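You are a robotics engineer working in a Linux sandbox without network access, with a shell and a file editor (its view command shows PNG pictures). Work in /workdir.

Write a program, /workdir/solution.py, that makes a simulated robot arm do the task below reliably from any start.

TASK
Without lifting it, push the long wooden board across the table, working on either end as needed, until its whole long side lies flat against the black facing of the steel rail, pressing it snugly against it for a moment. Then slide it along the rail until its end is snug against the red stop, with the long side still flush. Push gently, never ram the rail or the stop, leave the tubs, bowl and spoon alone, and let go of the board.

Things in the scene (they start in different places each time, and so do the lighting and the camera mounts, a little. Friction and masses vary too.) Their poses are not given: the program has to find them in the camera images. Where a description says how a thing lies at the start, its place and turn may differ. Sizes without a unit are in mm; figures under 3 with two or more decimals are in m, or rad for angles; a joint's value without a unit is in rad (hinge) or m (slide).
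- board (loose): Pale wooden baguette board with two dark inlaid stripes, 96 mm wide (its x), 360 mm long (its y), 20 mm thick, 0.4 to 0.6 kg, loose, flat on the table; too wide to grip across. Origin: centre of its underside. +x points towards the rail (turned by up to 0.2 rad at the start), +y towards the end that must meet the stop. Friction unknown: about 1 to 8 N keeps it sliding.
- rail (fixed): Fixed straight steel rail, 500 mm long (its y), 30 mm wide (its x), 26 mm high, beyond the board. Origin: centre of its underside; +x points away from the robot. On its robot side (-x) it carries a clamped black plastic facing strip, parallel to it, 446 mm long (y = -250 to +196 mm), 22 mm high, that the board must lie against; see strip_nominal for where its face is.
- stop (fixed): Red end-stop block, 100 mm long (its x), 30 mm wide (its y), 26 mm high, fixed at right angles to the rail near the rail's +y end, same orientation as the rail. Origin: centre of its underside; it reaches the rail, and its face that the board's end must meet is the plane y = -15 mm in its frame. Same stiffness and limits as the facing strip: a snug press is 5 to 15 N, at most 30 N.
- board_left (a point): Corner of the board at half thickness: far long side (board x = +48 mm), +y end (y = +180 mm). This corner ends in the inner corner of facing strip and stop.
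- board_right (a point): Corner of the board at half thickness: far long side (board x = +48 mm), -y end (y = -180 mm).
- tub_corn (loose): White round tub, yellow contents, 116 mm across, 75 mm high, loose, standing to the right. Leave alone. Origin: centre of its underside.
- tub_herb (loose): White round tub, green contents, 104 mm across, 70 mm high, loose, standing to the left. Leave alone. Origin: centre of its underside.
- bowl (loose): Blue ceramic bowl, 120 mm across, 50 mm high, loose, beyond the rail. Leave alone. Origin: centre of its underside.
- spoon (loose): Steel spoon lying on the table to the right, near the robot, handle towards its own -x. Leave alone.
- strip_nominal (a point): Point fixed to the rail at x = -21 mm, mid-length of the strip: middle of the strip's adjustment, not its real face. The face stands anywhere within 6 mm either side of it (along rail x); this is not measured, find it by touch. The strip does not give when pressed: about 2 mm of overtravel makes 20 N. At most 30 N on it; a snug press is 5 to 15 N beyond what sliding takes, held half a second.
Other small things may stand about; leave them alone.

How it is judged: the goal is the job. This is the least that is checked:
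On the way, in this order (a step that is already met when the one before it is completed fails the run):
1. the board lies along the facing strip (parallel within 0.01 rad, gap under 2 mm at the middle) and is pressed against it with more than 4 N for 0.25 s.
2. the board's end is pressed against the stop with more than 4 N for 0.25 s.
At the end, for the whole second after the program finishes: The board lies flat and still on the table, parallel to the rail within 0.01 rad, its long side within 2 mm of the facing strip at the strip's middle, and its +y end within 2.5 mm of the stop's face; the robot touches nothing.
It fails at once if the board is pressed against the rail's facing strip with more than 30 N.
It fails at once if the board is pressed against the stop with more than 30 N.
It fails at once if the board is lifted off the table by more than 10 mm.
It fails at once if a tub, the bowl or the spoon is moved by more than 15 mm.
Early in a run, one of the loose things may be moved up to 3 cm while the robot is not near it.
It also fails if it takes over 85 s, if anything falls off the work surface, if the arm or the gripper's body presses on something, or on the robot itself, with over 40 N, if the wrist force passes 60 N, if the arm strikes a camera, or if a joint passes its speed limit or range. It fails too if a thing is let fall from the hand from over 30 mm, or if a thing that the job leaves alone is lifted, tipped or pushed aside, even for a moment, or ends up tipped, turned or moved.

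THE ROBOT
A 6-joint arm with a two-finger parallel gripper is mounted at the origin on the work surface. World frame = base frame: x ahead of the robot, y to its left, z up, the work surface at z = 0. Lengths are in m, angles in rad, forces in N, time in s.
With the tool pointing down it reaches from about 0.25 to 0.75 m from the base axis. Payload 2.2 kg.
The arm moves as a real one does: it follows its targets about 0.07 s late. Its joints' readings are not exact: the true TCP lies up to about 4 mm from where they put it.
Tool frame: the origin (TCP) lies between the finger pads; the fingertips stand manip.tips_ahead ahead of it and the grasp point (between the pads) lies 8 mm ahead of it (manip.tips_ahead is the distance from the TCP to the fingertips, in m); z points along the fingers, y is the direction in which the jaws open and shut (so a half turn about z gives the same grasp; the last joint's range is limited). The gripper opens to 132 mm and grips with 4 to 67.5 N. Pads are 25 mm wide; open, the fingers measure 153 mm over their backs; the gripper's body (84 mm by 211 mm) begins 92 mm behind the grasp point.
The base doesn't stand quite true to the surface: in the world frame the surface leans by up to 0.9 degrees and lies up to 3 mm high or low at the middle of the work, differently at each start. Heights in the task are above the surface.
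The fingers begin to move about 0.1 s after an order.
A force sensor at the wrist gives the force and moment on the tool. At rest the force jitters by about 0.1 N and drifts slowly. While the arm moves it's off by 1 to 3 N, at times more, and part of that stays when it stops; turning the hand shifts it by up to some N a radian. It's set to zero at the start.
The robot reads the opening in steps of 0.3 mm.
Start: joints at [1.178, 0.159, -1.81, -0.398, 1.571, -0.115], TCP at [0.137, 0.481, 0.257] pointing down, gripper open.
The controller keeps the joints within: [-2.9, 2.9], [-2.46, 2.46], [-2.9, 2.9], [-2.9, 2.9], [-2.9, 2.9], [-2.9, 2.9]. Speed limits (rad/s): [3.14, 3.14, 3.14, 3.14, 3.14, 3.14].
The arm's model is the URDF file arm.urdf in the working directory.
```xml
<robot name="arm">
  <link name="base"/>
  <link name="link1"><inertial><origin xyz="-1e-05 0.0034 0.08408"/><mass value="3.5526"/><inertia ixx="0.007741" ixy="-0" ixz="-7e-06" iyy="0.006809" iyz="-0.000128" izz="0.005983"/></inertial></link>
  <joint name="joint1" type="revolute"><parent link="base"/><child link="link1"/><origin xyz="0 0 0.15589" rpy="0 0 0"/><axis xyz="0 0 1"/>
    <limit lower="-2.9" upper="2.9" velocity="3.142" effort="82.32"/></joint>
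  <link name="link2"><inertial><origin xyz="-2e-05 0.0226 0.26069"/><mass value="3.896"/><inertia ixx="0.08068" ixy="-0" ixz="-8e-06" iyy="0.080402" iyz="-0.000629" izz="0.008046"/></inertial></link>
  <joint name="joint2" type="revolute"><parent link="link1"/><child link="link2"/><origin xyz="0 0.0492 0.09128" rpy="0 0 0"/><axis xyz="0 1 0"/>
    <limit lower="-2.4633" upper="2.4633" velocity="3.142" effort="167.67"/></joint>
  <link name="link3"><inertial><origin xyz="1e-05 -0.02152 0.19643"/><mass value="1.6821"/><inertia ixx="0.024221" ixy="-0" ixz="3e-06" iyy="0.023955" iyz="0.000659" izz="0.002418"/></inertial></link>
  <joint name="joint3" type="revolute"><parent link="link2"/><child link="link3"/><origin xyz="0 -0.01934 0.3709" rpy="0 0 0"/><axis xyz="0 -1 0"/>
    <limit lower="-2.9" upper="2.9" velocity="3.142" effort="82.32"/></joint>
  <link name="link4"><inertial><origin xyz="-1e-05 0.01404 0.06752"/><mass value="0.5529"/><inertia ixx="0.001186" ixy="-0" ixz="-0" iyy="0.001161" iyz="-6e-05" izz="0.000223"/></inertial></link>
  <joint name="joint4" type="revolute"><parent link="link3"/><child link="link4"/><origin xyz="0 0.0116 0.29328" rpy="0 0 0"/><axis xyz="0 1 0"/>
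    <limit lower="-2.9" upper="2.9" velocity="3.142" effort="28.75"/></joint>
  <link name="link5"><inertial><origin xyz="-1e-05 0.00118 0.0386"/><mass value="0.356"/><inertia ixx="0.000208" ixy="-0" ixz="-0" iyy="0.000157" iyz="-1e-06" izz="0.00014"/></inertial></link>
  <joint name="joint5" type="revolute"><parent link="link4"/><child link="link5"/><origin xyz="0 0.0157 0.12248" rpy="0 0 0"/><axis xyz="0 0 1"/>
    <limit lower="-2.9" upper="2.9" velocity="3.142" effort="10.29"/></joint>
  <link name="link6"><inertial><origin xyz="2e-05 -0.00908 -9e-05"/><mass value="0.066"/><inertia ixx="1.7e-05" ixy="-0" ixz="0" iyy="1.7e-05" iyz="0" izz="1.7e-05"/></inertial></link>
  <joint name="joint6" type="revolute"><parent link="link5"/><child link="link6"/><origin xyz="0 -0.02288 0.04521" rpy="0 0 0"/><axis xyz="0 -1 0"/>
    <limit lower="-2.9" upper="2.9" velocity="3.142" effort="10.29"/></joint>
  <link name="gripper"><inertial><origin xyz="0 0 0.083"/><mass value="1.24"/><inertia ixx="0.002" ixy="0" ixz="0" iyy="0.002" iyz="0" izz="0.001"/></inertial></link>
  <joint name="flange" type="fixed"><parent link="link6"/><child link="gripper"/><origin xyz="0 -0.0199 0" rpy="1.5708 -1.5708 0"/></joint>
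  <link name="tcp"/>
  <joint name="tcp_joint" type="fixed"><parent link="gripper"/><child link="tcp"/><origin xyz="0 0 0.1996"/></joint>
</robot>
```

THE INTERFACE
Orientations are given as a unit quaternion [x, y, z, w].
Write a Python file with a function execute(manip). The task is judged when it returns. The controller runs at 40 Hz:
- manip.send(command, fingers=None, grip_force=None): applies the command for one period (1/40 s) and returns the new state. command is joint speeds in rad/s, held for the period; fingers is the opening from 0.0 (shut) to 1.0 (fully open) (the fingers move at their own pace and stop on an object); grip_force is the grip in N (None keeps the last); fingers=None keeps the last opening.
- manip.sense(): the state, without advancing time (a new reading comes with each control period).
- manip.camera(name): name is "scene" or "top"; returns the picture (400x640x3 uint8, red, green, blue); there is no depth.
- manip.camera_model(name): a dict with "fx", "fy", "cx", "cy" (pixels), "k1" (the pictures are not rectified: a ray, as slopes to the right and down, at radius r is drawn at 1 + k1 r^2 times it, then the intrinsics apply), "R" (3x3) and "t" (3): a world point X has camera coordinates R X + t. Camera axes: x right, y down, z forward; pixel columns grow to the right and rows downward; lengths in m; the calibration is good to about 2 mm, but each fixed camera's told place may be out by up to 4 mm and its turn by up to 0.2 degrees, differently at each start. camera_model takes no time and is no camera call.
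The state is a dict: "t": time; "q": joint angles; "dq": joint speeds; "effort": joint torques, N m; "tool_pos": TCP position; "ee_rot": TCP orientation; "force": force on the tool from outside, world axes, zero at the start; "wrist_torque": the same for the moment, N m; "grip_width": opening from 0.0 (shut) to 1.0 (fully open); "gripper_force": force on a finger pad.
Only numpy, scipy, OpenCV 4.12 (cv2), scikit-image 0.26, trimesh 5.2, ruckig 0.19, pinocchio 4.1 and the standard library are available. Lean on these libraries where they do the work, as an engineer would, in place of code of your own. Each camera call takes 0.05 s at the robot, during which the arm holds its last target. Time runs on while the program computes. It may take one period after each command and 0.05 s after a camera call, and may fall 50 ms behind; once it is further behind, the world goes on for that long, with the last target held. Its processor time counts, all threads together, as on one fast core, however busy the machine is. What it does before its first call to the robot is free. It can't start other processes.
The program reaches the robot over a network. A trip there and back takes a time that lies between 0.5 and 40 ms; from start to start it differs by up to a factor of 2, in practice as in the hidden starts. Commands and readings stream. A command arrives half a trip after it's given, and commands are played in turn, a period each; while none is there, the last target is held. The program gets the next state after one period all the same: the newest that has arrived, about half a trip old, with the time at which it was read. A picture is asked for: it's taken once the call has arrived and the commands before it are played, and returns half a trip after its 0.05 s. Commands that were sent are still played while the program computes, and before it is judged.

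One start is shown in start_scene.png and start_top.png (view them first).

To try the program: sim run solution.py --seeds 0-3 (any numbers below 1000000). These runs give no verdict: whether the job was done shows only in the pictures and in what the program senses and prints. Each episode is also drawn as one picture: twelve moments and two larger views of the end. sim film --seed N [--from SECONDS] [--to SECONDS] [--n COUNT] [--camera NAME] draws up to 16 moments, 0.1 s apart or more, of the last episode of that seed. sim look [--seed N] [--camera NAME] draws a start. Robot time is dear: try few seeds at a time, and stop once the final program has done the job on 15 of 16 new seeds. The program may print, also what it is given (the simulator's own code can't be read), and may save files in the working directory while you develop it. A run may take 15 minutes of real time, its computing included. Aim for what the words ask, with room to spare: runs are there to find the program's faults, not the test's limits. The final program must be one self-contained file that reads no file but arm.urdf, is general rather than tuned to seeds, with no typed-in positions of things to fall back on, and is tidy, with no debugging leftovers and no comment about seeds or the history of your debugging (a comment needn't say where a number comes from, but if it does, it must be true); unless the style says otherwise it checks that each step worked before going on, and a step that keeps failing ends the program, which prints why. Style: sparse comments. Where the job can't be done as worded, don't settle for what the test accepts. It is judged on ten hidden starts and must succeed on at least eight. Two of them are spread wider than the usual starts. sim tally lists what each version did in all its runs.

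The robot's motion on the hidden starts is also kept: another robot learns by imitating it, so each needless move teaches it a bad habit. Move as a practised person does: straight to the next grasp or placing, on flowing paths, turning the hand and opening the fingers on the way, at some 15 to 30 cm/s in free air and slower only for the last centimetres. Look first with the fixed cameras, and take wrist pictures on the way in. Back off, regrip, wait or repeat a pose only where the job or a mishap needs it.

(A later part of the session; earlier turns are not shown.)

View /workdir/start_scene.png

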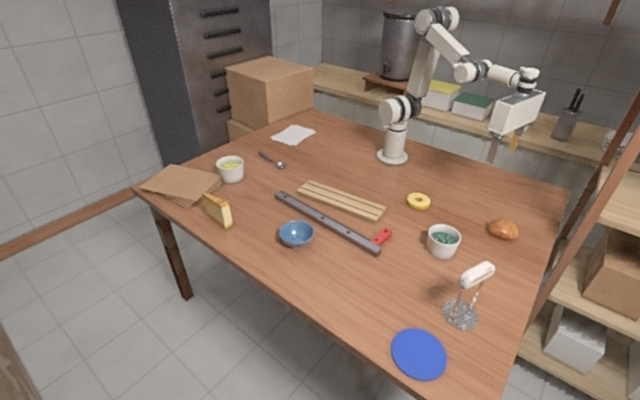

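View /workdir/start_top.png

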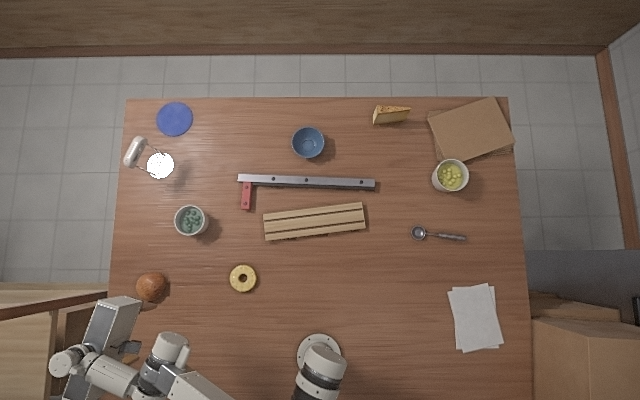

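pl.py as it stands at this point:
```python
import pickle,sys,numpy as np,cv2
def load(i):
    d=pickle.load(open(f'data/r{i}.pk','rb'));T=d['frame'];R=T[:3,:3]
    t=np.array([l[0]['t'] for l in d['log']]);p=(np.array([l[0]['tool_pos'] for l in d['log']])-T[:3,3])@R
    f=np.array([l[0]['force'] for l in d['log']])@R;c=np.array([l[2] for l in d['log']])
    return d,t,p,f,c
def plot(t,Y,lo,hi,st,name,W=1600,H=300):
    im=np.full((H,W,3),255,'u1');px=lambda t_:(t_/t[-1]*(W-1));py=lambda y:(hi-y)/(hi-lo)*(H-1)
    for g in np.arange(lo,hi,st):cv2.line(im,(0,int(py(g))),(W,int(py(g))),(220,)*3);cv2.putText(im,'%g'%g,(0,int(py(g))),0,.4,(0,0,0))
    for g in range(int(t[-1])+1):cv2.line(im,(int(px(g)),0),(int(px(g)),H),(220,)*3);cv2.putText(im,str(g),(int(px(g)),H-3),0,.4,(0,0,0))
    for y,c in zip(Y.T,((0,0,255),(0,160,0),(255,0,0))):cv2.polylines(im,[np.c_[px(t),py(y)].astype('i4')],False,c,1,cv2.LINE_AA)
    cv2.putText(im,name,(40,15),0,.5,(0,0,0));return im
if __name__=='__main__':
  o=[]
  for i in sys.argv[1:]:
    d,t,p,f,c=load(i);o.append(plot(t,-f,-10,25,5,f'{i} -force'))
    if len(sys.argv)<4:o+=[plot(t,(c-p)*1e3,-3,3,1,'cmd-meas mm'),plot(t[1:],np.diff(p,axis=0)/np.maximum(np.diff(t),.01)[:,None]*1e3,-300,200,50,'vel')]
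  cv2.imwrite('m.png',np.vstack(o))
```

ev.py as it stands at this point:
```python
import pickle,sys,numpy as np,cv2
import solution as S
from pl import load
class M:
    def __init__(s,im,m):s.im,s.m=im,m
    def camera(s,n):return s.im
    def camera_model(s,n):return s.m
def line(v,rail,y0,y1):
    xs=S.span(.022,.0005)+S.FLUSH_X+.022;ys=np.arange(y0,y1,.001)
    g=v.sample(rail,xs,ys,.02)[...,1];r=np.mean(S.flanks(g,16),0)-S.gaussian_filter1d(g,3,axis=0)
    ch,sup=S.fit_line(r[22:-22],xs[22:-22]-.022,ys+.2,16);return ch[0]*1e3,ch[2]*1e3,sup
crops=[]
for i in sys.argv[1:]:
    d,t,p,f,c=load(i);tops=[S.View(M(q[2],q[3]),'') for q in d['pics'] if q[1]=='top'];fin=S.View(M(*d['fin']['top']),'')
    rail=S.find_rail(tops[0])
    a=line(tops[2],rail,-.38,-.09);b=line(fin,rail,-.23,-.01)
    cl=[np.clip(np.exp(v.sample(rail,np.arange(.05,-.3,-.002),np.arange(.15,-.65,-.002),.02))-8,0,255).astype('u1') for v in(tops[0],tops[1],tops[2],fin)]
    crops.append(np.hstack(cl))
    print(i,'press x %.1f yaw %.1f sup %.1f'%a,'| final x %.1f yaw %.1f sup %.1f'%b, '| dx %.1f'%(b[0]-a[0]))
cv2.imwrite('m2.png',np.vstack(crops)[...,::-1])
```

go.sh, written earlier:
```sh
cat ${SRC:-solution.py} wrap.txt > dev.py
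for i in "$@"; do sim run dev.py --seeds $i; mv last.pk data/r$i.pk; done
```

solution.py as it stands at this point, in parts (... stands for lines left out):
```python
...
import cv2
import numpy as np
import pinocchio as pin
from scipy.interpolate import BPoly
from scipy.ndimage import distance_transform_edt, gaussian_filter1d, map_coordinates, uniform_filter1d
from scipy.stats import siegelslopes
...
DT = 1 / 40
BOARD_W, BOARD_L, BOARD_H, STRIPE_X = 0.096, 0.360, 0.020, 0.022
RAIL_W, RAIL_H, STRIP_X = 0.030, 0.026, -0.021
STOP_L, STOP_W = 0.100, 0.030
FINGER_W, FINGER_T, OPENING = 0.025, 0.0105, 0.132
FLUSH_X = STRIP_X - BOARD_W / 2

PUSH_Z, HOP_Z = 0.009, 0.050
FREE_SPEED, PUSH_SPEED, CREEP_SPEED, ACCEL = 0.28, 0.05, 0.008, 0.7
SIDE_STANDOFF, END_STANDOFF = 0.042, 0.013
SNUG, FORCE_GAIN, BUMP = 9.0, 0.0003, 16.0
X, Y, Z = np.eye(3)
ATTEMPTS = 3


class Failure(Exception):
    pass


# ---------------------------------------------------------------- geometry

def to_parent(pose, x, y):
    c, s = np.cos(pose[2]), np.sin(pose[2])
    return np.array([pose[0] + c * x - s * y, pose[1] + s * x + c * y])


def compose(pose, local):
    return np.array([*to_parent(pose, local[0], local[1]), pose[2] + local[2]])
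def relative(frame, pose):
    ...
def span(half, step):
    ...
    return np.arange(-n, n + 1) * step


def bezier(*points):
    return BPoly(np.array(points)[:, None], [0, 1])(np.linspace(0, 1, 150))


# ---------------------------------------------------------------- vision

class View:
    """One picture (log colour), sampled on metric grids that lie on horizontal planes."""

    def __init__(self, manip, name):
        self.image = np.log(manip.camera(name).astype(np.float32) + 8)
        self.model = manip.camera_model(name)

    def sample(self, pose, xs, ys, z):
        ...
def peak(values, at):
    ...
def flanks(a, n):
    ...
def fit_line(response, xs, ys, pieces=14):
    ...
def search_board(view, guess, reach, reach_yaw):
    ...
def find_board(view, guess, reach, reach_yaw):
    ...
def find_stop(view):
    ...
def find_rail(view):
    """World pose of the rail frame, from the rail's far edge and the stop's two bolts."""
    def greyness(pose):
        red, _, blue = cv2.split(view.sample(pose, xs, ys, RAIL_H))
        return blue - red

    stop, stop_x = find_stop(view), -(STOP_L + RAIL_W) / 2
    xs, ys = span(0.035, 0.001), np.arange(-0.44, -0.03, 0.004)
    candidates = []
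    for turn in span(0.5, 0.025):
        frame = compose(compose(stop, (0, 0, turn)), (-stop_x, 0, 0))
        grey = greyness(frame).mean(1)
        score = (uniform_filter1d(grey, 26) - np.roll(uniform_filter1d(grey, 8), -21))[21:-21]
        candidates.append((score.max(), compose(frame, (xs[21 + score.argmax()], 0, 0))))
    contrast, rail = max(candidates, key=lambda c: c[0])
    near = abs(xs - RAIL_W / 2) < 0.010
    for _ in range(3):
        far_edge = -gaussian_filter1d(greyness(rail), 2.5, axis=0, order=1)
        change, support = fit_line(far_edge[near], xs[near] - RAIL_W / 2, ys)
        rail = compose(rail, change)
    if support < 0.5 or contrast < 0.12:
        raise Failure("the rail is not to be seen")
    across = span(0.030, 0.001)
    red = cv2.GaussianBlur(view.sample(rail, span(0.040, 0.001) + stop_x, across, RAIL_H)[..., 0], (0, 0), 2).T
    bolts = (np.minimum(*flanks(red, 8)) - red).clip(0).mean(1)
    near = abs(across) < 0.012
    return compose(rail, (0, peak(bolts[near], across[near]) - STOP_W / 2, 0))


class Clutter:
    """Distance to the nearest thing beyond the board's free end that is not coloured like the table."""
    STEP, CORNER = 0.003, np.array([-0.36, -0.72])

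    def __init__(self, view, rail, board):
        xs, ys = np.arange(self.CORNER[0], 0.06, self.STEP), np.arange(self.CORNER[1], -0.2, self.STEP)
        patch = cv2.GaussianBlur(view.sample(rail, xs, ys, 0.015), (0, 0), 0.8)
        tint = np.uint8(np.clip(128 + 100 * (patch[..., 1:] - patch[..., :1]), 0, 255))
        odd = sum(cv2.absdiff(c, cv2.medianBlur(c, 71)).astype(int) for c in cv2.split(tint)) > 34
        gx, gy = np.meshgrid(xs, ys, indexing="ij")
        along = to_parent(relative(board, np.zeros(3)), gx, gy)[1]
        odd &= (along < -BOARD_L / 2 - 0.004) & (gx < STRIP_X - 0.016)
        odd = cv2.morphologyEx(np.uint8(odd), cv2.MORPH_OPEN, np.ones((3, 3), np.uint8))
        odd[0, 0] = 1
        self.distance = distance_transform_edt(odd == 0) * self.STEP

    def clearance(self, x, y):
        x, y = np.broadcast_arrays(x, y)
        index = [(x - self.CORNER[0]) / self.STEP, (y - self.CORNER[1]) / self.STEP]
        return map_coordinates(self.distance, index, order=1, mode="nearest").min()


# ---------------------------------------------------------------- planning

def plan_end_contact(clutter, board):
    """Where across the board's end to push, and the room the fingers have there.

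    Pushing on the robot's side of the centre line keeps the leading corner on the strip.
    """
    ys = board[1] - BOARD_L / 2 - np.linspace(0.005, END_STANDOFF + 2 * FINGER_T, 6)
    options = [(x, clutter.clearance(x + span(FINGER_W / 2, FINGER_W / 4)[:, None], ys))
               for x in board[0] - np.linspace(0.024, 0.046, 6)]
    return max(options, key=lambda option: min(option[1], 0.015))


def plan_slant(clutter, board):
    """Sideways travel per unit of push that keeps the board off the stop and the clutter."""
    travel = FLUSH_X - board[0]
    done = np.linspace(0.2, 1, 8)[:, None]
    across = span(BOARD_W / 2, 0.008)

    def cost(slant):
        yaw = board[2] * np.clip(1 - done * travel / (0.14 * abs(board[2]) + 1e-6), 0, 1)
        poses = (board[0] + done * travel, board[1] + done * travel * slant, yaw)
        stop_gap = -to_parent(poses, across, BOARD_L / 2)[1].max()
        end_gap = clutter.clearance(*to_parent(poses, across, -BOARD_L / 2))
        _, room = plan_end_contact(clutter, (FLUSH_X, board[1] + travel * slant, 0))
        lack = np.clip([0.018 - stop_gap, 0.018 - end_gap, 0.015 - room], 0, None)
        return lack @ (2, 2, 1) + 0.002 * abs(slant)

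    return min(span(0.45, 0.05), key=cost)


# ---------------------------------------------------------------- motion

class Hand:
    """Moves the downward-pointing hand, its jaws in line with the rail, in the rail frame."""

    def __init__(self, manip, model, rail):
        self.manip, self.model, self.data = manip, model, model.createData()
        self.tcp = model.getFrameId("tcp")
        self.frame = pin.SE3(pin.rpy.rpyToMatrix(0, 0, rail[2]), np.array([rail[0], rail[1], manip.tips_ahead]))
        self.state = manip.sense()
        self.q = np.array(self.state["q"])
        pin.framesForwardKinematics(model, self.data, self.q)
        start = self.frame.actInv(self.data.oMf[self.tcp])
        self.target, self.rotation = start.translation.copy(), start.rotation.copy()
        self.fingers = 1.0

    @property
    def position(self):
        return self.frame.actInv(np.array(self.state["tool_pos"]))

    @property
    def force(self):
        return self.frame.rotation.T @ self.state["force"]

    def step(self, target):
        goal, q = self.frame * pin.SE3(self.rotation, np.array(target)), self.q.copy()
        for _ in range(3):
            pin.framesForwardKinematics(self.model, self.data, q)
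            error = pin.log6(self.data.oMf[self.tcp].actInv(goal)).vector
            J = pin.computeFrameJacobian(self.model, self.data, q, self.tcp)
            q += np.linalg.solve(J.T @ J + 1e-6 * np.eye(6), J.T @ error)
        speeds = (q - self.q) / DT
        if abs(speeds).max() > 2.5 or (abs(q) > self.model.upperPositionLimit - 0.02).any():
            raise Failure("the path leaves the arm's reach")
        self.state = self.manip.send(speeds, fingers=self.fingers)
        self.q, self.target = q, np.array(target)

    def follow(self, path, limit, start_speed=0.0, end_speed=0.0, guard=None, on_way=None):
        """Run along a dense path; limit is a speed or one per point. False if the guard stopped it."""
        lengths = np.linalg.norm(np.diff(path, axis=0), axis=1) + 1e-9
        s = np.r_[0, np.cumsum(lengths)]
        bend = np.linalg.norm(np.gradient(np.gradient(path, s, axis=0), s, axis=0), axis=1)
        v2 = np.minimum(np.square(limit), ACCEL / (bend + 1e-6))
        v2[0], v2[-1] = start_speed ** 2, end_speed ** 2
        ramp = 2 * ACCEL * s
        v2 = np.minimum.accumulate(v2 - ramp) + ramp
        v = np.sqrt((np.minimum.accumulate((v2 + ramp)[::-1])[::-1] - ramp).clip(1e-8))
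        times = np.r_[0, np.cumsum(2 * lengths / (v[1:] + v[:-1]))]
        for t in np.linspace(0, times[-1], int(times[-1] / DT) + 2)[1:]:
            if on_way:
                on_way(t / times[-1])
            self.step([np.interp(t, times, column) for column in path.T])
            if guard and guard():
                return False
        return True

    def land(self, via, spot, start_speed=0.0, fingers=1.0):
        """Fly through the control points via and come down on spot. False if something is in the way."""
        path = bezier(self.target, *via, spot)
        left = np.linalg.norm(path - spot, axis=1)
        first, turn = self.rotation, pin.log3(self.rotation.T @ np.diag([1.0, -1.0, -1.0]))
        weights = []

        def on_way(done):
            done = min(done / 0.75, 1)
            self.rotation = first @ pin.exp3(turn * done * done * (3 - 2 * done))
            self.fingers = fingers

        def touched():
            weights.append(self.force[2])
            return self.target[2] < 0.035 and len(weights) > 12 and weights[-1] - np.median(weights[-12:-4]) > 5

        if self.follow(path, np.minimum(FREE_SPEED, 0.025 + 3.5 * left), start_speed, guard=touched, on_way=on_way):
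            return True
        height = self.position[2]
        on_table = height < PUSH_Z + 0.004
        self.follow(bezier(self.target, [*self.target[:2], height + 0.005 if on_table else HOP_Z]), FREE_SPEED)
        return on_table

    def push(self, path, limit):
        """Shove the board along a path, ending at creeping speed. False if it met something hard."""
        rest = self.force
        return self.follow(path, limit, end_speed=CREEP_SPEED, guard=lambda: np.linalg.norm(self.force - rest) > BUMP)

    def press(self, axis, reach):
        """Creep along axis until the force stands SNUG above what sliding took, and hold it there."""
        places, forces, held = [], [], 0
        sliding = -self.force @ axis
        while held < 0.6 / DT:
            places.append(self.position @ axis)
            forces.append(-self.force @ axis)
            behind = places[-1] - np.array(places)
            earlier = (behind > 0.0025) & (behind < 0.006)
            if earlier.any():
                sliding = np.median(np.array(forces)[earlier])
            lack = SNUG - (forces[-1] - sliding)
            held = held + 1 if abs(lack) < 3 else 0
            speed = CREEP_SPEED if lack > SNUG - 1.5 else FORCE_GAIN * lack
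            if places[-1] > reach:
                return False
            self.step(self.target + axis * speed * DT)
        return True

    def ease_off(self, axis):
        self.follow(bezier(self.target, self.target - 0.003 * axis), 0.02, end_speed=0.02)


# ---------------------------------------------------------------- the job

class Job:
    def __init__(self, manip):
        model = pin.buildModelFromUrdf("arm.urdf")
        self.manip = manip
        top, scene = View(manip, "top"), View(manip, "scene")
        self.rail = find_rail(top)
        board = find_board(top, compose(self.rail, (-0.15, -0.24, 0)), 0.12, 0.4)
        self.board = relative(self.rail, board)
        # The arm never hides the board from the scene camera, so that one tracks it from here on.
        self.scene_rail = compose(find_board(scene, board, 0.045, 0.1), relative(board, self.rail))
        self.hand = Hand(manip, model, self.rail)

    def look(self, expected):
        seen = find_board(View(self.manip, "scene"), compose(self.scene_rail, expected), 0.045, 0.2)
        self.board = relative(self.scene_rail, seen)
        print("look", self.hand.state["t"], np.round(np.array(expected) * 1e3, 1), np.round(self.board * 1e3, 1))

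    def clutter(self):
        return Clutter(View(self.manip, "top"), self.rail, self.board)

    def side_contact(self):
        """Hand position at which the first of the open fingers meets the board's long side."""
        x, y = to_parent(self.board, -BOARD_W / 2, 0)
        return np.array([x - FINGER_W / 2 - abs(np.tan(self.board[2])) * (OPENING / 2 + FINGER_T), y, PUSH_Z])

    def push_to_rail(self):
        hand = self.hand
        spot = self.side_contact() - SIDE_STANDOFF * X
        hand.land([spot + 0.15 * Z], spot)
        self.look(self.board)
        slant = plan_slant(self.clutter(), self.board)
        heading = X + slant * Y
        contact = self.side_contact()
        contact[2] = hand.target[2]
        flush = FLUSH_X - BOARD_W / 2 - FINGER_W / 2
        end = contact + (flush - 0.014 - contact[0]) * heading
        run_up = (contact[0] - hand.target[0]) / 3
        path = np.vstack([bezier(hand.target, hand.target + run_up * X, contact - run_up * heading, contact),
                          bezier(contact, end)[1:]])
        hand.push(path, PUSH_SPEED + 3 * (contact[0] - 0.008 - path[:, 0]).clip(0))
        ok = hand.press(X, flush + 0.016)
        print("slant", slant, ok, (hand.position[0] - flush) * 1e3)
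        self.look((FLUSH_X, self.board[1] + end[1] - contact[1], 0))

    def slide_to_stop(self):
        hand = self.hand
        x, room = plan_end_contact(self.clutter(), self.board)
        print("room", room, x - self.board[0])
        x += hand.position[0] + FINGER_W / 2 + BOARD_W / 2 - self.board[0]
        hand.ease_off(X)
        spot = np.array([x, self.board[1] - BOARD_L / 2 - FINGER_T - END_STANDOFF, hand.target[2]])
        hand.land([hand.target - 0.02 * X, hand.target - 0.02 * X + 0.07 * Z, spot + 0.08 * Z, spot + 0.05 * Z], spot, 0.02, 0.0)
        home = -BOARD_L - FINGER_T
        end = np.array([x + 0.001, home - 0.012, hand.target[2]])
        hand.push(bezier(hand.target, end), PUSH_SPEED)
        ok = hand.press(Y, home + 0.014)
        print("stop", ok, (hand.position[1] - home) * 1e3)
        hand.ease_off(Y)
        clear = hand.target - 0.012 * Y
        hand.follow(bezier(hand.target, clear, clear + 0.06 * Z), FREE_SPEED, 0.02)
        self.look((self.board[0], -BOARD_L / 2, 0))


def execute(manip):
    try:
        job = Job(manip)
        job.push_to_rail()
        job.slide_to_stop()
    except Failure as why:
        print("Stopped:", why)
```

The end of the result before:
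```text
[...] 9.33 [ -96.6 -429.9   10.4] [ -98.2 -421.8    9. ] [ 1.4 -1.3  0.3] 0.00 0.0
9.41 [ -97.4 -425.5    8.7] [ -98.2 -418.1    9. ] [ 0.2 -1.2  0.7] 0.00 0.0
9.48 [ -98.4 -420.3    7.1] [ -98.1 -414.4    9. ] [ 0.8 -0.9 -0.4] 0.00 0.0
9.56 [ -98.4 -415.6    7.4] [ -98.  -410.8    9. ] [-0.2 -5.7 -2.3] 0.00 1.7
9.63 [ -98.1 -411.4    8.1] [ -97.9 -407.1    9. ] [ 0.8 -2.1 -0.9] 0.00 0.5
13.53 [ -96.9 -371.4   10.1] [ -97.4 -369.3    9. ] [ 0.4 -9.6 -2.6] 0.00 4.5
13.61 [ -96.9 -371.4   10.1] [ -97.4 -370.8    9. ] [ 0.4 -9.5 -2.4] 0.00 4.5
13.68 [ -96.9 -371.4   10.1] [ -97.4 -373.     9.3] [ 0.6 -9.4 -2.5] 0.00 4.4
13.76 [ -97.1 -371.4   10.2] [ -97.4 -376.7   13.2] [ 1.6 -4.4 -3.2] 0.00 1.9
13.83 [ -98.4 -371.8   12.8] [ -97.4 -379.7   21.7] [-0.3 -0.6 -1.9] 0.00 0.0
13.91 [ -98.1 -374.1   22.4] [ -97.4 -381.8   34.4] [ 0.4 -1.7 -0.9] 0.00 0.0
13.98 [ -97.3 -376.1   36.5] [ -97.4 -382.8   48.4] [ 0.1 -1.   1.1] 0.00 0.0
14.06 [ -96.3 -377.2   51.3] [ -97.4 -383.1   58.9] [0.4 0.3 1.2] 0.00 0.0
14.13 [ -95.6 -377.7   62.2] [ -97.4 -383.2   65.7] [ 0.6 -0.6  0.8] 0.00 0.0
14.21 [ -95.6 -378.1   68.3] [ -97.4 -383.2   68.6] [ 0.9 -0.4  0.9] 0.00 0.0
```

```bash
cd /workdir; python3 - <<'E'
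s=open('solution.py').read()
head=s[:s.index("# ---------------------------------------------------------------- planning")]
head=head.replace('''PUSH_Z, HOP_Z = 0.009, 0.050
FREE_SPEED, PUSH_SPEED, CREEP_SPEED, ACCEL = 0.28, 0.05, 0.008, 0.7
SIDE_STANDOFF, END_STANDOFF = 0.042, 0.013
SNUG, FORCE_GAIN, BUMP = 9.0, 0.0003, 16.0
X, Y, Z = np.eye(3)
ATTEMPTS = 3
''','''PUSH_Z, CLEAR_Z = 0.009, 0.040
FREE_SPEED, PUSH_SPEED, CREEP_SPEED = 0.28, 0.05, 0.009
FREE_ACCEL, PUSH_ACCEL = 0.7, 0.3
SIDE_STANDOFF, END_STANDOFF, BACK_OFF = 0.042, 0.013, 0.010
STRIP_DOUBT, STOP_DOUBT = 0.014, 0.009
SNUG, LEAN, MAX_SLIDING, BUMP = 10.0, 2.5, 9.0, 14.0
FORCE_GAIN = np.array([0.0003, 0.0007, 0.0003])  # m/s per N; the arm is softest sideways
HOLD_TIME = 0.55
ATTEMPTS = 3
X, Y, Z = np.eye(3)
''').replace('''class Failure(Exception):
    pass
''','''class Failure(Exception):
    """The job cannot go on."""


class Mishap(Failure):
    """A step did not work, and may be tried again."""
''')
head=head.replace('''        along = to_parent(relative(board, np.zeros(3)), gx, gy)[1]
        odd &= (along < -BOARD_L / 2 - 0.004) & (gx < STRIP_X - 0.016)
''','''        across, along = to_parent(relative(board, np.zeros(3)), gx, gy)
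        odd &= ((along < -BOARD_L / 2 - 0.004) | (across > BOARD_W / 2 + 0.010)) & (gx < STRIP_X - 0.016)
''').replace('''"""Distance to the nearest thing beyond the board's free end that is not coloured like the table."""''','''"""Distance to the nearest thing about the board's free end that is not coloured like the table."""''')
tail='''# ---------------------------------------------------------------- planning

def plan_end_contact(clutter, board):
    """Where across the board's end to push, and the room the fingers have there.

    Pushing on the robot's side of the centre line keeps the leading corner on the strip.
    """
    xs = span(FINGER_W / 2, FINGER_W / 4)[:, None] + board[0]
    ys = board[1] - BOARD_L / 2 - np.linspace(0.005, END_STANDOFF + 2 * FINGER_T, 6)
    options = [(x, clutter.clearance(xs + x, ys)) for x in np.linspace(-0.024, -0.044, 5)]
    return max(options, key=lambda option: min(option[1], 0.015))


def plan_slant(clutter, board):
    """Sideways travel per unit of push that keeps the board off the stop and the clutter."""
    side_x, side_y = to_parent(board, -BOARD_W / 2, 0)
    travel = max(FLUSH_X - BOARD_W / 2 - side_x, 0)
    gone = np.linspace(0.15, 1, 8)[:, None] * travel
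    yaw = np.sign(board[2]) * (abs(board[2]) - gone / 0.14).clip(0)
    across = span(BOARD_W / 2, 0.008) + BOARD_W / 2

    def cost(slant):
        sideways = slant * np.minimum(gone, max(travel - STRIP_DOUBT, 0))
        poses = (side_x + gone, side_y + sideways, yaw)
        stop_gap = -to_parent(poses, across, BOARD_L / 2)[1].max()
        end_gap = clutter.clearance(*to_parent(poses, across, -BOARD_L / 2))
        _, room = plan_end_contact(clutter, (FLUSH_X, side_y + sideways[-1, 0], 0))
        lack = np.clip([0.018 - stop_gap, 0.018 - end_gap, 0.015 - room], 0, None)
        return lack @ (2, 2, 1) + 0.002 * abs(slant)

    return min(span(0.7, 0.1), key=cost)


# ---------------------------------------------------------------- motion

class Hand:
    """Moves the downward-pointing hand, its jaws in line with the rail, in the rail frame."""

    def __init__(self, manip, model, rail):
        self.manip, self.model, self.data = manip, model, model.createData()
        self.tcp = model.getFrameId("tcp")
        self.frame = pin.SE3(pin.rpy.rpyToMatrix(0, 0, rail[2]), np.array([rail[0], rail[1], manip.tips_ahead]))
        self.state = manip.sense()
        self.q = np.array(self.state["q"])
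        pin.framesForwardKinematics(model, self.data, self.q)
        start = self.frame.actInv(self.data.oMf[self.tcp])
        self.target, self.rotation = start.translation.copy(), start.rotation.copy()
        self.fingers = 1.0
        self.pushing = None
        self.rest = np.zeros(3)
        self.places, self.loads = [], []

    @property
    def position(self):
        return self.frame.actInv(np.array(self.state["tool_pos"]))

    @property
    def load(self):
        """The force that the hand exerts."""
        return -self.frame.rotation.T @ self.state["force"] - self.rest

    def tare(self):
        self.rest = self.rest + np.median(self.loads[-6:], axis=0)
        self.places, self.loads = [], []

    def step(self, target):
        goal, q = self.frame * pin.SE3(self.rotation, np.array(target)), self.q.copy()
        for _ in range(3):
            pin.framesForwardKinematics(self.model, self.data, q)
            error = pin.log6(self.data.oMf[self.tcp].actInv(goal)).vector
            J = pin.computeFrameJacobian(self.model, self.data, q, self.tcp)
            q += np.linalg.solve(J.T @ J + 1e-6 * np.eye(6), J.T @ error)
        speeds = (q - self.q) / DT
        if abs(speeds).max() > 2.5 or (abs(q) > self.model.upperPositionLimit - 0.02).any():
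            raise Failure("the path leaves the arm's reach")
        self.state = self.manip.send(speeds, fingers=self.fingers)
        self.q, self.target = q, np.array(target)
        self.places.append(self.position)
        self.loads.append(self.load)

    def follow(self, path, limit, accel=FREE_ACCEL, end_speed=0.0, watch=None):
        """Run along a dense path at up to limit (one speed, or one per point). False if watch stopped it."""
        lengths = np.linalg.norm(np.diff(path, axis=0), axis=1) + 1e-9
        s = np.r_[0, np.cumsum(lengths)]
        bend = np.linalg.norm(np.gradient(np.gradient(path, s, axis=0), s, axis=0), axis=1)
        v2 = np.minimum(np.square(limit), accel / (bend + 1e-6))
        v2[0], v2[-1] = 0, end_speed ** 2
        ramp = 2 * accel * s
        v2 = np.minimum.accumulate(v2 - ramp) + ramp
        v = np.sqrt((np.minimum.accumulate((v2 + ramp)[::-1])[::-1] - ramp).clip(1e-8))
        times = np.r_[0, np.cumsum(2 * lengths / (v[1:] + v[:-1]))]
        for t in np.linspace(0, times[-1], int(times[-1] / DT) + 2)[1:]:
            self.step([np.interp(t, times, column) for column in path.T])
            if watch and watch(t / times[-1]):
                return False
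        return True

    def departure(self):
        """Control points that draw the fingers away from the board, and then up."""
        away = self.target - (0 if self.pushing is None else BACK_OFF * self.pushing)
        lift = max(CLEAR_Z - self.target[2], 0) * Z
        if self.pushing is None:
            lead, points = self.target[None], [away, away + 2 * lift]
        else:
            further = away - 1.5 * BACK_OFF * self.pushing
            lead, points = bezier(self.target, away), [away, further, further + 2 * lift]
        self.pushing = None
        return lead, points

    def free_speeds(self, path):
        gone = np.linalg.norm(path - path[0], axis=1) + (path[0, 2] > CLEAR_Z)
        return np.minimum(FREE_SPEED, 0.03 + 8 * (gone - 0.004).clip(0))

    def land(self, spot, fingers):
        """Fly to spot and come straight down on it, turning the hand and setting the fingers on the way."""
        lead, points = self.departure()
        above = np.array([*spot[:2], CLEAR_Z])
        rise = max(0.04, 0.45 * self.target[2]) * Z
        path = join(lead, bezier(*points, above + rise, above), bezier(above, spot))
        limit = np.minimum(self.free_speeds(path), 0.03 + 4 * np.linalg.norm(path - spot, axis=1))
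        first, turn = self.rotation, pin.log3(self.rotation.T @ np.diag([1.0, -1.0, -1.0]))

        def watch(done):
            share = min(done / 0.75, 1)
            self.rotation = first @ pin.exp3(turn * share * share * (3 - 2 * share))
            if self.target[2] > PUSH_Z + 0.007:
                self.fingers = fingers
            descending = done > 0.5 and self.target[2] < CLEAR_Z
            return descending and np.median(self.loads[-12:-4], axis=0)[2] - self.load[2] > 5

        landed = self.follow(path, limit, watch=watch)
        self.tare() if landed else self.recoil()

    def recoil(self):
        """After a touch on the way down: stay just above the table, or leave whatever else it was."""
        height = self.position[2]
        if height > PUSH_Z + 0.004:
            raise Mishap("the fingers came down on something")
        self.follow(bezier(self.target, [*self.target[:2], height + 0.005]), PUSH_SPEED)

    def leave(self):
        lead, points = self.departure()
        path = join(lead, bezier(*points))
        if len(path) > 1:
            self.follow(path, self.free_speeds(path))

    def push(self, path, axis, limit):
        """Shove the board along a path, slowing to a creep towards its end."""
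        self.pushing = axis
        limit = np.minimum(limit, CREEP_SPEED + 5 * ((path[-1] - path) @ axis).clip(0))
        self.follow(path, limit, PUSH_ACCEL, CREEP_SPEED, watch=lambda _: np.linalg.norm(self.load) > BUMP)

    def sliding_force(self):
        """What the push took a few millimetres back, before anything stiff now ahead was met."""
        behind = (self.position - np.array(self.places)) @ self.pushing
        earlier = (behind > 0.003) & (behind < 0.008)
        return np.clip(np.median(np.array(self.loads)[earlier] @ self.pushing), 0, MAX_SLIDING) if earlier.any() else 0

    def press(self, reach, lean=0.0):
        """Creep on until the force stands SNUG above what sliding took, and hold it there.

        The height gives way, lest the flexing wrist pin the board to the table; lean is a force towards the rail.
        """
        axis, height, held = self.pushing, self.target[2], 0.0
        for _ in range(round(10 / DT)):
            excess = self.load @ axis - self.sliding_force()
            held = held + DT if abs(SNUG - excess) < 3 else 0.0
            if held >= HOLD_TIME:
                return
            if self.position @ axis > reach:
                raise Mishap("the board met nothing where it should have")
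            velocity = axis * (CREEP_SPEED if excess < 2 else FORCE_GAIN @ axis * (SNUG - excess))
            if lean:
                velocity[0] = FORCE_GAIN[0] * (lean - self.load[0])
            if self.load[2] < -1:
                velocity[2] = FORCE_GAIN[2] * (-1 - self.load[2])
            target = self.target + velocity * DT
            target[2] = min(target[2], height + 0.003)
            self.step(target)
        raise Mishap("the pressing force did not settle")


# ---------------------------------------------------------------- the job

class Job:
    def __init__(self, manip, model):
        self.manip = manip
        top, scene = View(manip, "top"), View(manip, "scene")
        self.rail = find_rail(top)
        board = find_board(top, compose(self.rail, (-0.15, -0.24, 0)), 0.12, 0.4)
        self.board = relative(self.rail, board)
        # The arm stays behind the board as the scene camera sees it, so that one tracks it from here on.
        self.scene_rail = compose(find_board(scene, board, 0.045, 0.1), relative(board, self.rail))
        self.hand = Hand(manip, model, self.rail)
        self.flush_pose = None
        self.touch_offset = 0.0

    def look(self):
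        seen = find_board(View(self.manip, "scene"), compose(self.scene_rail, self.board), 0.12, 0.3)
        self.board = relative(self.scene_rail, seen)
        print("look", self.hand.state["t"], np.round(self.board * 1e3, 1))

    def clutter(self):
        return Clutter(View(self.manip, "top"), self.rail, self.board)

    def side_contact(self, along=0.0):
        """Hand position at which the first of the open fingers meets the board's long side."""
        x, y = to_parent(self.board, -BOARD_W / 2, along)
        return np.array([x - FINGER_W / 2 - abs(np.tan(self.board[2])) * (OPENING / 2 + FINGER_T), y, PUSH_Z])

    def push_to_rail(self):
        hand = self.hand
        hand.land(self.side_contact() - SIDE_STANDOFF * X, fingers=1.0)
        self.look()
        slant = plan_slant(self.clutter(), self.board)
        heading = X + slant * Y
        flush = FLUSH_X - BOARD_W / 2 - FINGER_W / 2
        contact = self.side_contact(-slant * BOARD_W / 2)
        contact[0], contact[2] = min(contact[0], flush - STRIP_DOUBT), hand.target[2]
        end = contact + (flush - STRIP_DOUBT - contact[0]) * heading
        run_up = max(contact[0] - hand.target[0], 0) / 3
        path = join(bezier(hand.target, hand.target + run_up * X, contact - run_up * heading, contact),
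                    bezier(contact, end))
        hand.push(path, X, PUSH_SPEED + 3 * (contact[0] - 0.008 - path[:, 0]).clip(0))
        hand.press(flush + STRIP_DOUBT)
        self.look()
        if abs(self.board[0] - FLUSH_X) > 0.010 or abs(self.board[2]) > 0.015:
            raise Mishap("the board is not flat against the strip")
        self.flush_pose = self.board
        self.touch_offset = hand.position[0] - flush - (self.board[0] - FLUSH_X)
        print("slant", slant, "offset", self.touch_offset * 1e3)

    def slide_to_stop(self):
        hand = self.hand
        across, room = plan_end_contact(self.clutter(), self.board)
        print("room", room, across)
        if room < 0.002:
            raise Failure("there is no room for the fingers behind the board's end")
        x = self.board[0] + self.touch_offset + across
        hand.land(np.array([x, self.board[1] - BOARD_L / 2 - FINGER_T - END_STANDOFF, PUSH_Z]), fingers=0.0)
        home = -BOARD_L - FINGER_T
        travel = max(home - STOP_DOUBT - hand.target[1], 0.001)
        # Bearing a little towards the rail keeps the trailing corner on the strip.
        hand.push(bezier(hand.target, hand.target + travel * (Y + 0.04 * X)), Y, PUSH_SPEED)
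        hand.press(home + 1.5 * STOP_DOUBT, LEAN)
        print("stop", (hand.position[1] - home) * 1e3)
        hand.leave()
        self.look()
        if not self.is_flush():
            raise Mishap("the board came away from the strip")
        if self.board[1] + BOARD_L / 2 < -0.006:
            raise Mishap("the board is short of the stop")

    def is_flush(self):
        if self.flush_pose is None:
            return False
        x, _, yaw = relative(self.flush_pose, self.board)
        return x > -0.0015 and abs(yaw) < 0.008

    def run(self):
        mishaps = 0
        while True:
            try:
                if not self.is_flush():
                    self.push_to_rail()
                return self.slide_to_stop()
            except Mishap as why:
                mishaps += 1
                if mishaps == ATTEMPTS:
                    raise
                print(f"Trying again: {why}.")
                self.hand.leave()
                self.look()


def execute(manip):
    job = None
    try:
        job = Job(manip, pin.buildModelFromUrdf("arm.urdf"))
        job.run()
        print("Done: the board lies against the strip and the stop.")
    except Failure as why:
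        print(f"Stopped: {why}.")
        if job:
            job.hand.leave()
'''
head=head.replace('''

# ---------------------------------------------------------------- vision''','''

def join(*paths):
    path = np.vstack(paths)
    return path[np.r_[True, np.linalg.norm(np.diff(path, axis=0), axis=1) > 1e-8]]


# ---------------------------------------------------------------- vision''')
s=head+tail
s=s.replace('''return descending and np.median(self.loads[-12:-4], axis=0)[2] - self.load[2] > 5''','''return descending and np.median(self.loads[-12:-4], axis=0)[2] - self.load[2] > 5''')
s=s.replace('''        landed = self.follow(path, limit, watch=watch)
        self.tare() if landed else self.recoil()
''','''        if self.follow(path, limit, watch=watch):
            self.tare()
        else:
            self.recoil()
''')
open('solution.py','w').write(s)
E
bash go.sh 12 4 2; python3 pl.py 12 4 2; python3 ev.py 12 4 2
```

View /workdir/m.png

View /workdir/m2.png

```text
seed 12: ran (16.54 s)
  peaks (forces smoothed over 0.04 s; joint_speed as a share of its limit): {'wrist_N': 16.36, 'joint_speed': 0.38}
  printed:
    look 3.0917 [-129.9 -259.6 -141.4]
    look 8.9667 [ -68.5 -241.1   -0.9]
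    slant 0.2 offset 0.6571204046602747
    room 0.016399400538421 -0.044
    stop -3.389847585031913
    look 15.0417 [ -68.5 -177.4   -1.6]
    Done: the board lies against the strip and the stop.
seed 12 drawn, picture: /workdir/pics/film_21_12.png
1 run
seed 4: ran (15.16 s)
  peaks (forces smoothed over 0.04 s; joint_speed as a share of its limit): {'wrist_N': 14.81, 'joint_speed': 0.24}
  printed:
    look 3.2 [-137.3 -214.7  -27.9]
    look 7.5917 [ -67.7 -211.3   -3.7]
    slant 0.0 offset -0.5576168462288894
    room 0.12834565127274336 -0.024
    stop -0.047506514130879474
    look 13.65 [ -67.5 -176.7   -3. ]
    Done: the board lies against the strip and the stop.
seed 4 drawn, picture: /workdir/pics/film_22_4.png
1 run
seed 2: ran (14.85 s)
  peaks (forces smoothed over 0.04 s; joint_speed as a share of its limit): {'wrist_N': 12.33, 'joint_speed': 0.22}
  printed:
    look 3.0917 [-134.3 -231.7  -26.8]
    look 7.0167 [ -69.3 -232.2   -3.5]
    slant 0.0 offset -2.682481372889012
    room 0.14497741080040785 -0.024
    stop -1.810752621177747
    look 13.3667 [ -69.1 -179.6   -2.4]
    Done: the board lies against the strip and the stop.
seed 2 drawn, picture: /workdir/pics/film_23_2.png
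1 run
12 press x -67.8 yaw 2.0 sup 1.0 | final x -67.9 yaw 2.5 sup 1.0 | dx -0.0
4 press x -69.2 yaw -3.7 sup 0.9 | final x -69.1 yaw -1.9 sup 1.0 | dx 0.1
2 press x -67.8 yaw -12.3 sup 0.7 | final x -68.9 yaw -5.6 sup 1.0 | dx -1.0
```

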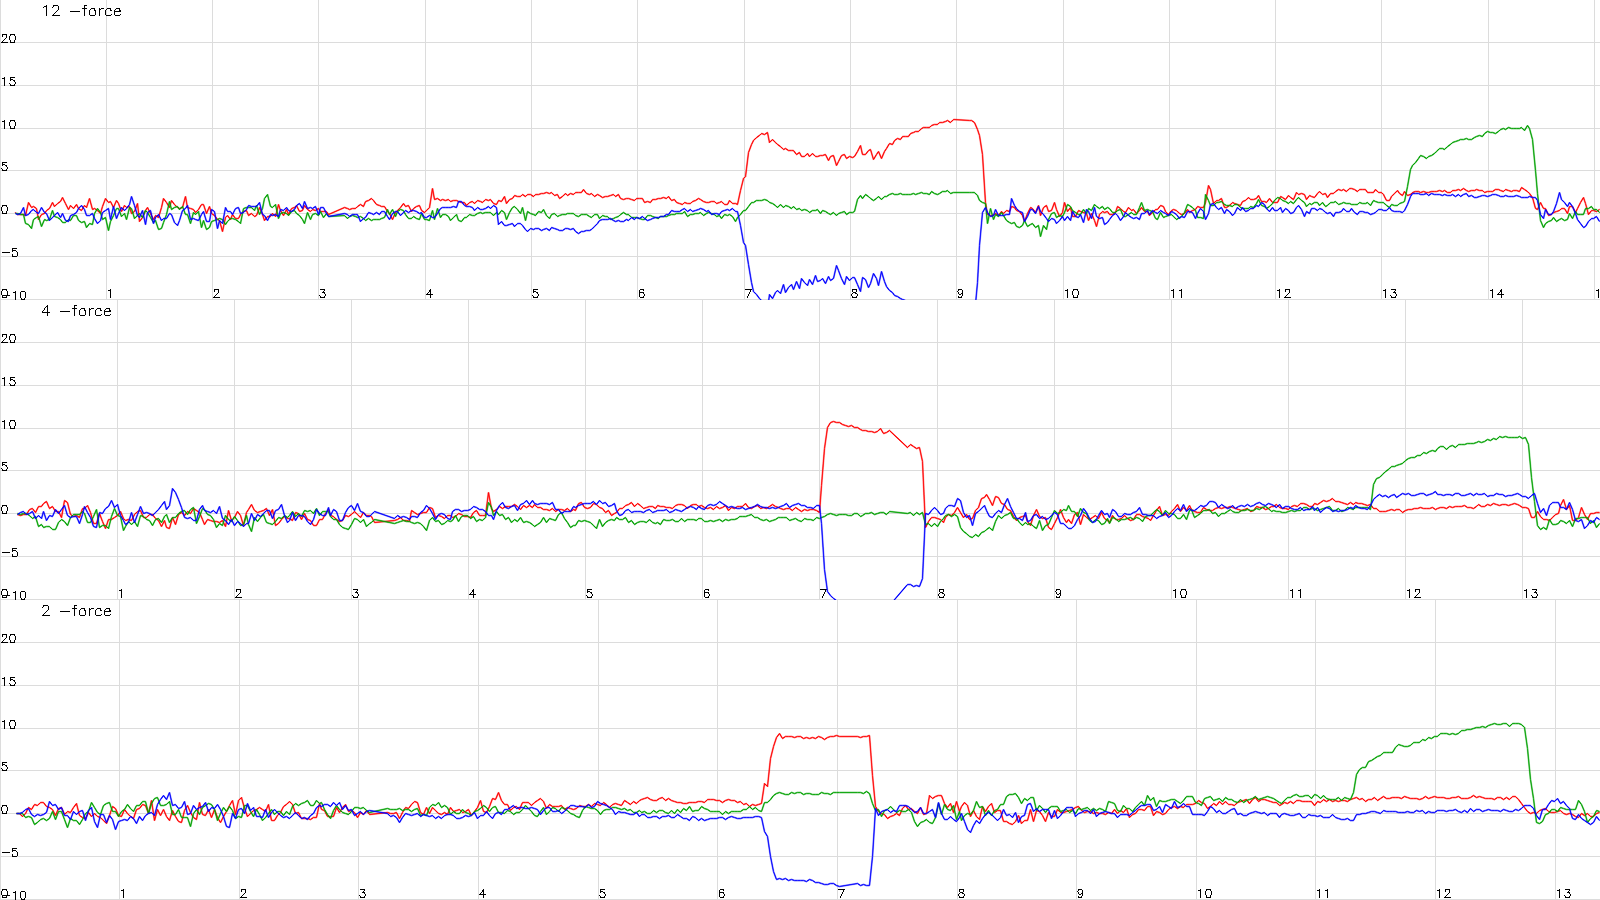

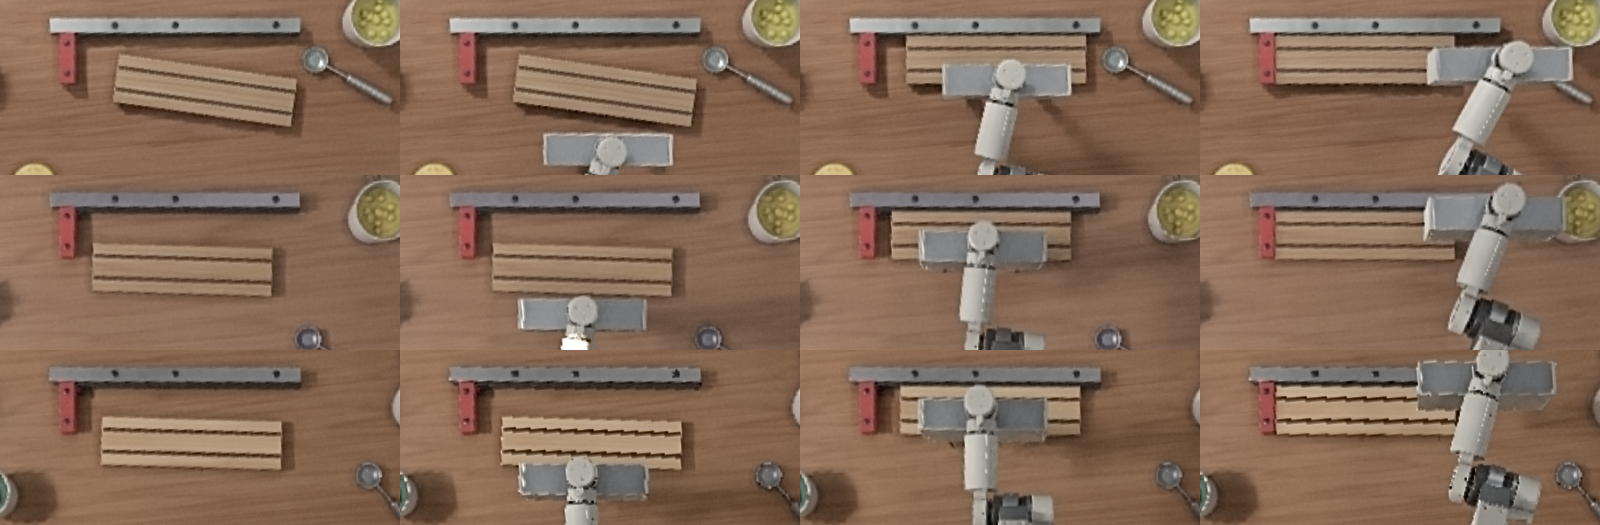

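```bash
cd /workdir; python3 - <<'E'
from pl import *
np.set_printoptions(precision=2,suppress=True,linewidth=220)
for s,a,b in((12,6.7,9.4),(4,6.8,8.0)):
  d,t,p,f,c=load(s)
  q=np.array([l[0]['q'] for l in d['log']]);qc=np.cumsum([l[1] for l in d['log']],0)/40+q[0]
  for i in range(len(t)):
    if a<t[i]<b and i%3==0:print('%.2f'%t[i],p[i,[0,2]]*1e3,c[i,[0,2]]*1e3,f[i],(qc[i]-q[i])*1e3,d['log'][i][0]['effort'][1:4],'%.1f'%d['log'][i][0]['gripper_force'])
E
```

```text
6.72 [-131.05    9.71] [-131.35    9.13] [-1.44  0.1   0.02] [0.34 1.25 1.3  2.04 0.03 0.35] [-7.83 10.56 -1.82] 0.5
6.79 [-130.37    9.72] [-130.67    9.13] [-1.36  0.55 -0.23] [0.35 1.24 1.28 2.05 0.01 0.34] [-7.83 10.6  -1.83] 0.5
6.87 [-129.68    9.73] [-130.      9.13] [-1.47  0.09 -0.4 ] [0.35 1.26 1.27 2.04 0.02 0.37] [-7.92 10.61 -1.85] 0.5
6.94 [-129.02    9.72] [-129.32    9.13] [-1.09  0.46 -0.24] [0.36 1.25 1.28 2.05 0.01 0.36] [-7.92 10.61 -1.86] 0.5
7.02 [-128.58    9.67] [-128.65    9.13] [-4.31 -0.39  3.7 ] [0.41 1.22 1.13 1.48 0.14 0.71] [-7.05 11.51 -1.96] 2.2
7.09 [-128.48    9.59] [-128.51    9.22] [-8.6  -1.34  9.12] [0.37 0.84 0.52 0.44 0.17 0.94] [-7.29 12.14 -2.16] 4.4
7.17 [-128.47    9.58] [-128.44    9.4 ] [-9.4  -1.48 10.18] [0.41 0.2  0.54 0.86 0.15 0.98] [-9.09 12.27 -1.91] 4.5
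7.24 [-128.5     9.51] [-128.39    9.62] [-8.27 -1.28  9.49] [ 0.43 -0.64  0.49  1.17  0.1   0.97] [-11.07  12.1   -1.91] 4.0
7.32 [-128.48    9.46] [-128.33    9.83] [-8.03 -0.71  9.04] [ 0.46 -1.3   0.36  1.25  0.06  0.99] [-12.91  11.89  -1.89] 3.8
7.39 [-128.49    9.4 ] [-128.25   10.03] [-7.6  -0.93  9.22] [ 0.47 -1.92  0.29  1.26  0.03  1.04] [-14.41  11.76  -1.88] 3.7
7.47 [-128.48    9.35] [-128.16   10.21] [-7.35 -0.87  8.88] [ 0.53 -2.49  0.24  1.32  0.03  1.09] [-15.8   11.73  -1.84] 3.7
7.54 [-128.48    9.28] [-128.06   10.38] [-6.73 -0.33  7.62] [ 0.57 -3.09  0.18  1.31 -0.03  1.12] [-17.13  11.69  -1.84] 3.3
7.62 [-128.49    9.22] [-127.95   10.55] [-6.72 -0.13  7.74] [ 0.63 -3.61  0.18  1.3  -0.02  1.19] [-18.36  11.64  -1.86] 3.2
7.69 [-128.48    9.16] [-127.85   10.72] [-6.71 -0.45  7.95] [ 0.69 -4.1   0.15  1.26 -0.04  1.22] [-19.61  11.62  -1.84] 3.2
7.77 [-128.46    9.12] [-127.74   10.88] [-6.91 -0.28  8.15] [ 0.73 -4.58  0.14  1.28 -0.08  1.3 ] [-20.76  11.62  -1.83] 3.4
7.84 [-128.46    9.06] [-127.63   11.04] [-6.84 -0.14  7.56] [ 0.79 -5.08  0.13  1.29 -0.05  1.35] [-22.    11.64  -1.86] 3.2
7.92 [-128.45    9.01] [-127.52   11.18] [-6.81 -0.14  7.65] [ 0.85 -5.48  0.12  1.16 -0.08  1.4 ] [-23.03  11.58  -1.88] 3.2
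7.99 [-128.46    8.95] [-127.4    11.34] [-6.64 -0.16  7.84] [ 0.92 -5.98  0.19  1.24 -0.08  1.46] [-24.06  11.67  -1.83] 3.2
8.07 [-128.42    8.91] [-127.29   11.49] [-7.29 -1.59  8.32] [ 0.77 -6.47  0.14  1.29  0.13  1.56] [-25.27  11.59  -1.82] 3.5
8.14 [-128.39    8.88] [-127.2    11.67] [-6.94 -2.24  7.76] [ 0.68 -6.99  0.07  1.33  0.19  1.56] [-26.57  11.58  -1.85] 3.4
8.22 [-128.41    8.8 ] [-127.09   11.83] [-6.37 -1.57  6.99] [ 0.67 -7.57  0.06  1.35  0.18  1.61] [-27.83  11.57  -1.82] 3.1
8.29 [-128.39    8.76] [-126.99   11.99] [-6.44 -1.62  6.76] [ 0.69 -7.88  0.03  1.19  0.15  1.67] [-28.97  11.59  -1.81] 3.1
8.37 [-128.39    8.73] [-126.89   12.  ] [-8.16 -2.19  9.04] [ 0.68 -7.74  0.05  0.69  0.2   1.4 ] [-28.74  11.72  -1.84] 3.9
8.44 [-128.38    8.72] [-126.81   12.  ] [-8.77 -2.18  9.73] [ 0.71 -7.68  0.12  0.53  0.19  1.46] [-28.45  11.9   -1.86] 4.2
8.52 [-128.38    8.71] [-126.74   12.  ] [-8.97 -2.29 10.16] [ 0.72 -7.61  0.23  0.44  0.18  1.51] [-28.29  12.01  -1.89] 4.4
8.59 [-128.36    8.7 ] [-126.68   12.  ] [-9.46 -2.37 10.64] [ 0.75 -7.57  0.29  0.37  0.19  1.55] [-28.19  12.12  -1.9 ] 4.6
8.67 [-128.36    8.7 ] [-126.64   12.  ] [-10.    -2.46  11.28] [ 0.78 -7.51  0.35  0.3   0.17  1.58] [-28.06  12.22  -1.9 ] 4.8
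8.74 [-128.35    8.69] [-126.6   12. ] [-10.13  -2.28  11.65] [ 0.8  -7.48  0.38  0.24  0.19  1.62] [-28.    12.29  -1.92] 5.0
8.82 [-128.34    8.69] [-126.57   12.  ] [-10.46  -2.26  12.12] [ 0.8  -7.45  0.42  0.2   0.21  1.64] [-27.94  12.36  -1.92] 5.1
8.89 [-128.35    8.68] [-126.55   12.  ] [-10.77  -2.57  12.3 ] [ 0.81 -7.45  0.45  0.16  0.18  1.64] [-27.9   12.36  -1.92] 5.2
8.97 [-128.35    8.68] [-126.53   12.  ] [-10.98  -2.49  12.36] [ 0.81 -7.42  0.49  0.15  0.2   1.67] [-27.88  12.39  -1.95] 5.2
9.17 [-128.35    8.69] [-127.37   12.  ] [-10.67  -2.48  11.77] [-0.03 -8.76 -4.99 -4.01  0.2   0.82] [-28.38  10.24  -2.37] 5.2
9.24 [-128.38    8.88] [-129.6   12. ] [-6.95 -1.29 -0.17] [ -1.29 -10.03 -12.42  -9.95   0.4   -0.52] [-31.12   1.85  -4.53] 3.4
9.32 [-128.74    9.44] [-132.08   12.  ] [ 0.25 -0.64  0.32] [ -2.89 -10.89 -19.4  -14.03   0.01  -2.34] [-32.26  -2.06  -4.89] 0.0
9.39 [-130.76   10.55] [-136.36   12.  ] [0.26 0.29 0.23] [ -5.52 -11.15 -24.81 -15.13  -0.02  -4.94] [-31.51  -2.99  -4.75] 0.0
6.82 [-130.59    9.79] [-130.9    9. ] [-0.48  0.87 -1.2 ] [0.14 1.7  1.57 1.97 0.03 0.12] [-13.08  13.87  -1.91] 0.4
6.89 [-129.92    9.79] [-130.22    9.  ] [-0.38  0.73 -0.72] [0.13 1.69 1.57 1.95 0.04 0.13] [-13.11  13.94  -1.88] 0.4
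6.97 [-129.24    9.81] [-129.55    9.  ] [-0.3   0.5  -0.98] [0.11 1.72 1.58 1.98 0.03 0.13] [-13.14  13.94  -1.89] 0.5
7.04 [-128.81    9.73] [-128.87    9.  ] [-7.59  0.31  6.53] [0.1  1.68 1.25 1.01 0.14 0.19] [-12.02  14.85  -2.3 ] 3.9
7.12 [-128.79    9.71] [-128.79    9.1 ] [-10.83   0.09   9.92] [ 0.07  1.3   0.31 -0.58  0.22  0.19] [-11.48  15.18  -2.55] 5.6
7.19 [-128.78    9.72] [-128.79    9.3 ] [-10.48   0.15  10.37] [ 0.08  0.82  0.17 -0.4   0.22  0.2 ] [-13.13  15.23  -2.33] 5.4
7.27 [-128.77    9.73] [-128.78    9.51] [-10.29   0.19  10.47] [ 0.07  0.34  0.1  -0.11  0.21  0.19] [-14.45  15.09  -2.27] 5.3
7.34 [-128.77    9.72] [-128.77    9.72] [-9.85  0.3  10.58] [ 0.09 -0.17  0.    0.07  0.22  0.2 ] [-15.63  14.91  -2.22] 5.1
7.42 [-128.77    9.72] [-128.75    9.94] [-9.61  0.   10.24] [ 0.1  -0.64 -0.09  0.24  0.18  0.2 ] [-16.8   14.85  -2.13] 5.1
7.49 [-128.78    9.7 ] [-128.73   10.14] [-9.62  0.03 10.51] [ 0.09 -1.13 -0.17  0.35  0.19  0.22] [-17.93  14.69  -2.12] 5.0
7.57 [-128.77    9.71] [-128.7    10.36] [-9.44  0.07 10.72] [ 0.1  -1.58 -0.28  0.49  0.2   0.21] [-19.13  14.59  -2.05] 4.9
7.78 [-128.77    9.67] [-128.9   10.5] [-8.08 -0.11  8.31] [-0.06 -3.03 -3.86 -2.08  0.15  0.06] [-20.16  13.99  -2.1 ] 4.1
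7.85 [-128.78    9.67] [-131.01   10.5 ] [-7.74  0.05  8.49] [ -0.44  -6.23 -12.38  -7.4    0.15  -0.33] [-28.55   4.96  -3.74] 4.1
7.92 [-129.49    9.17] [-133.28   10.5 ] [0.94 1.21 0.12] [ -0.9   -9.93 -19.78 -11.93   0.02  -0.82] [-37.97   0.38  -4.95] 0.0
```

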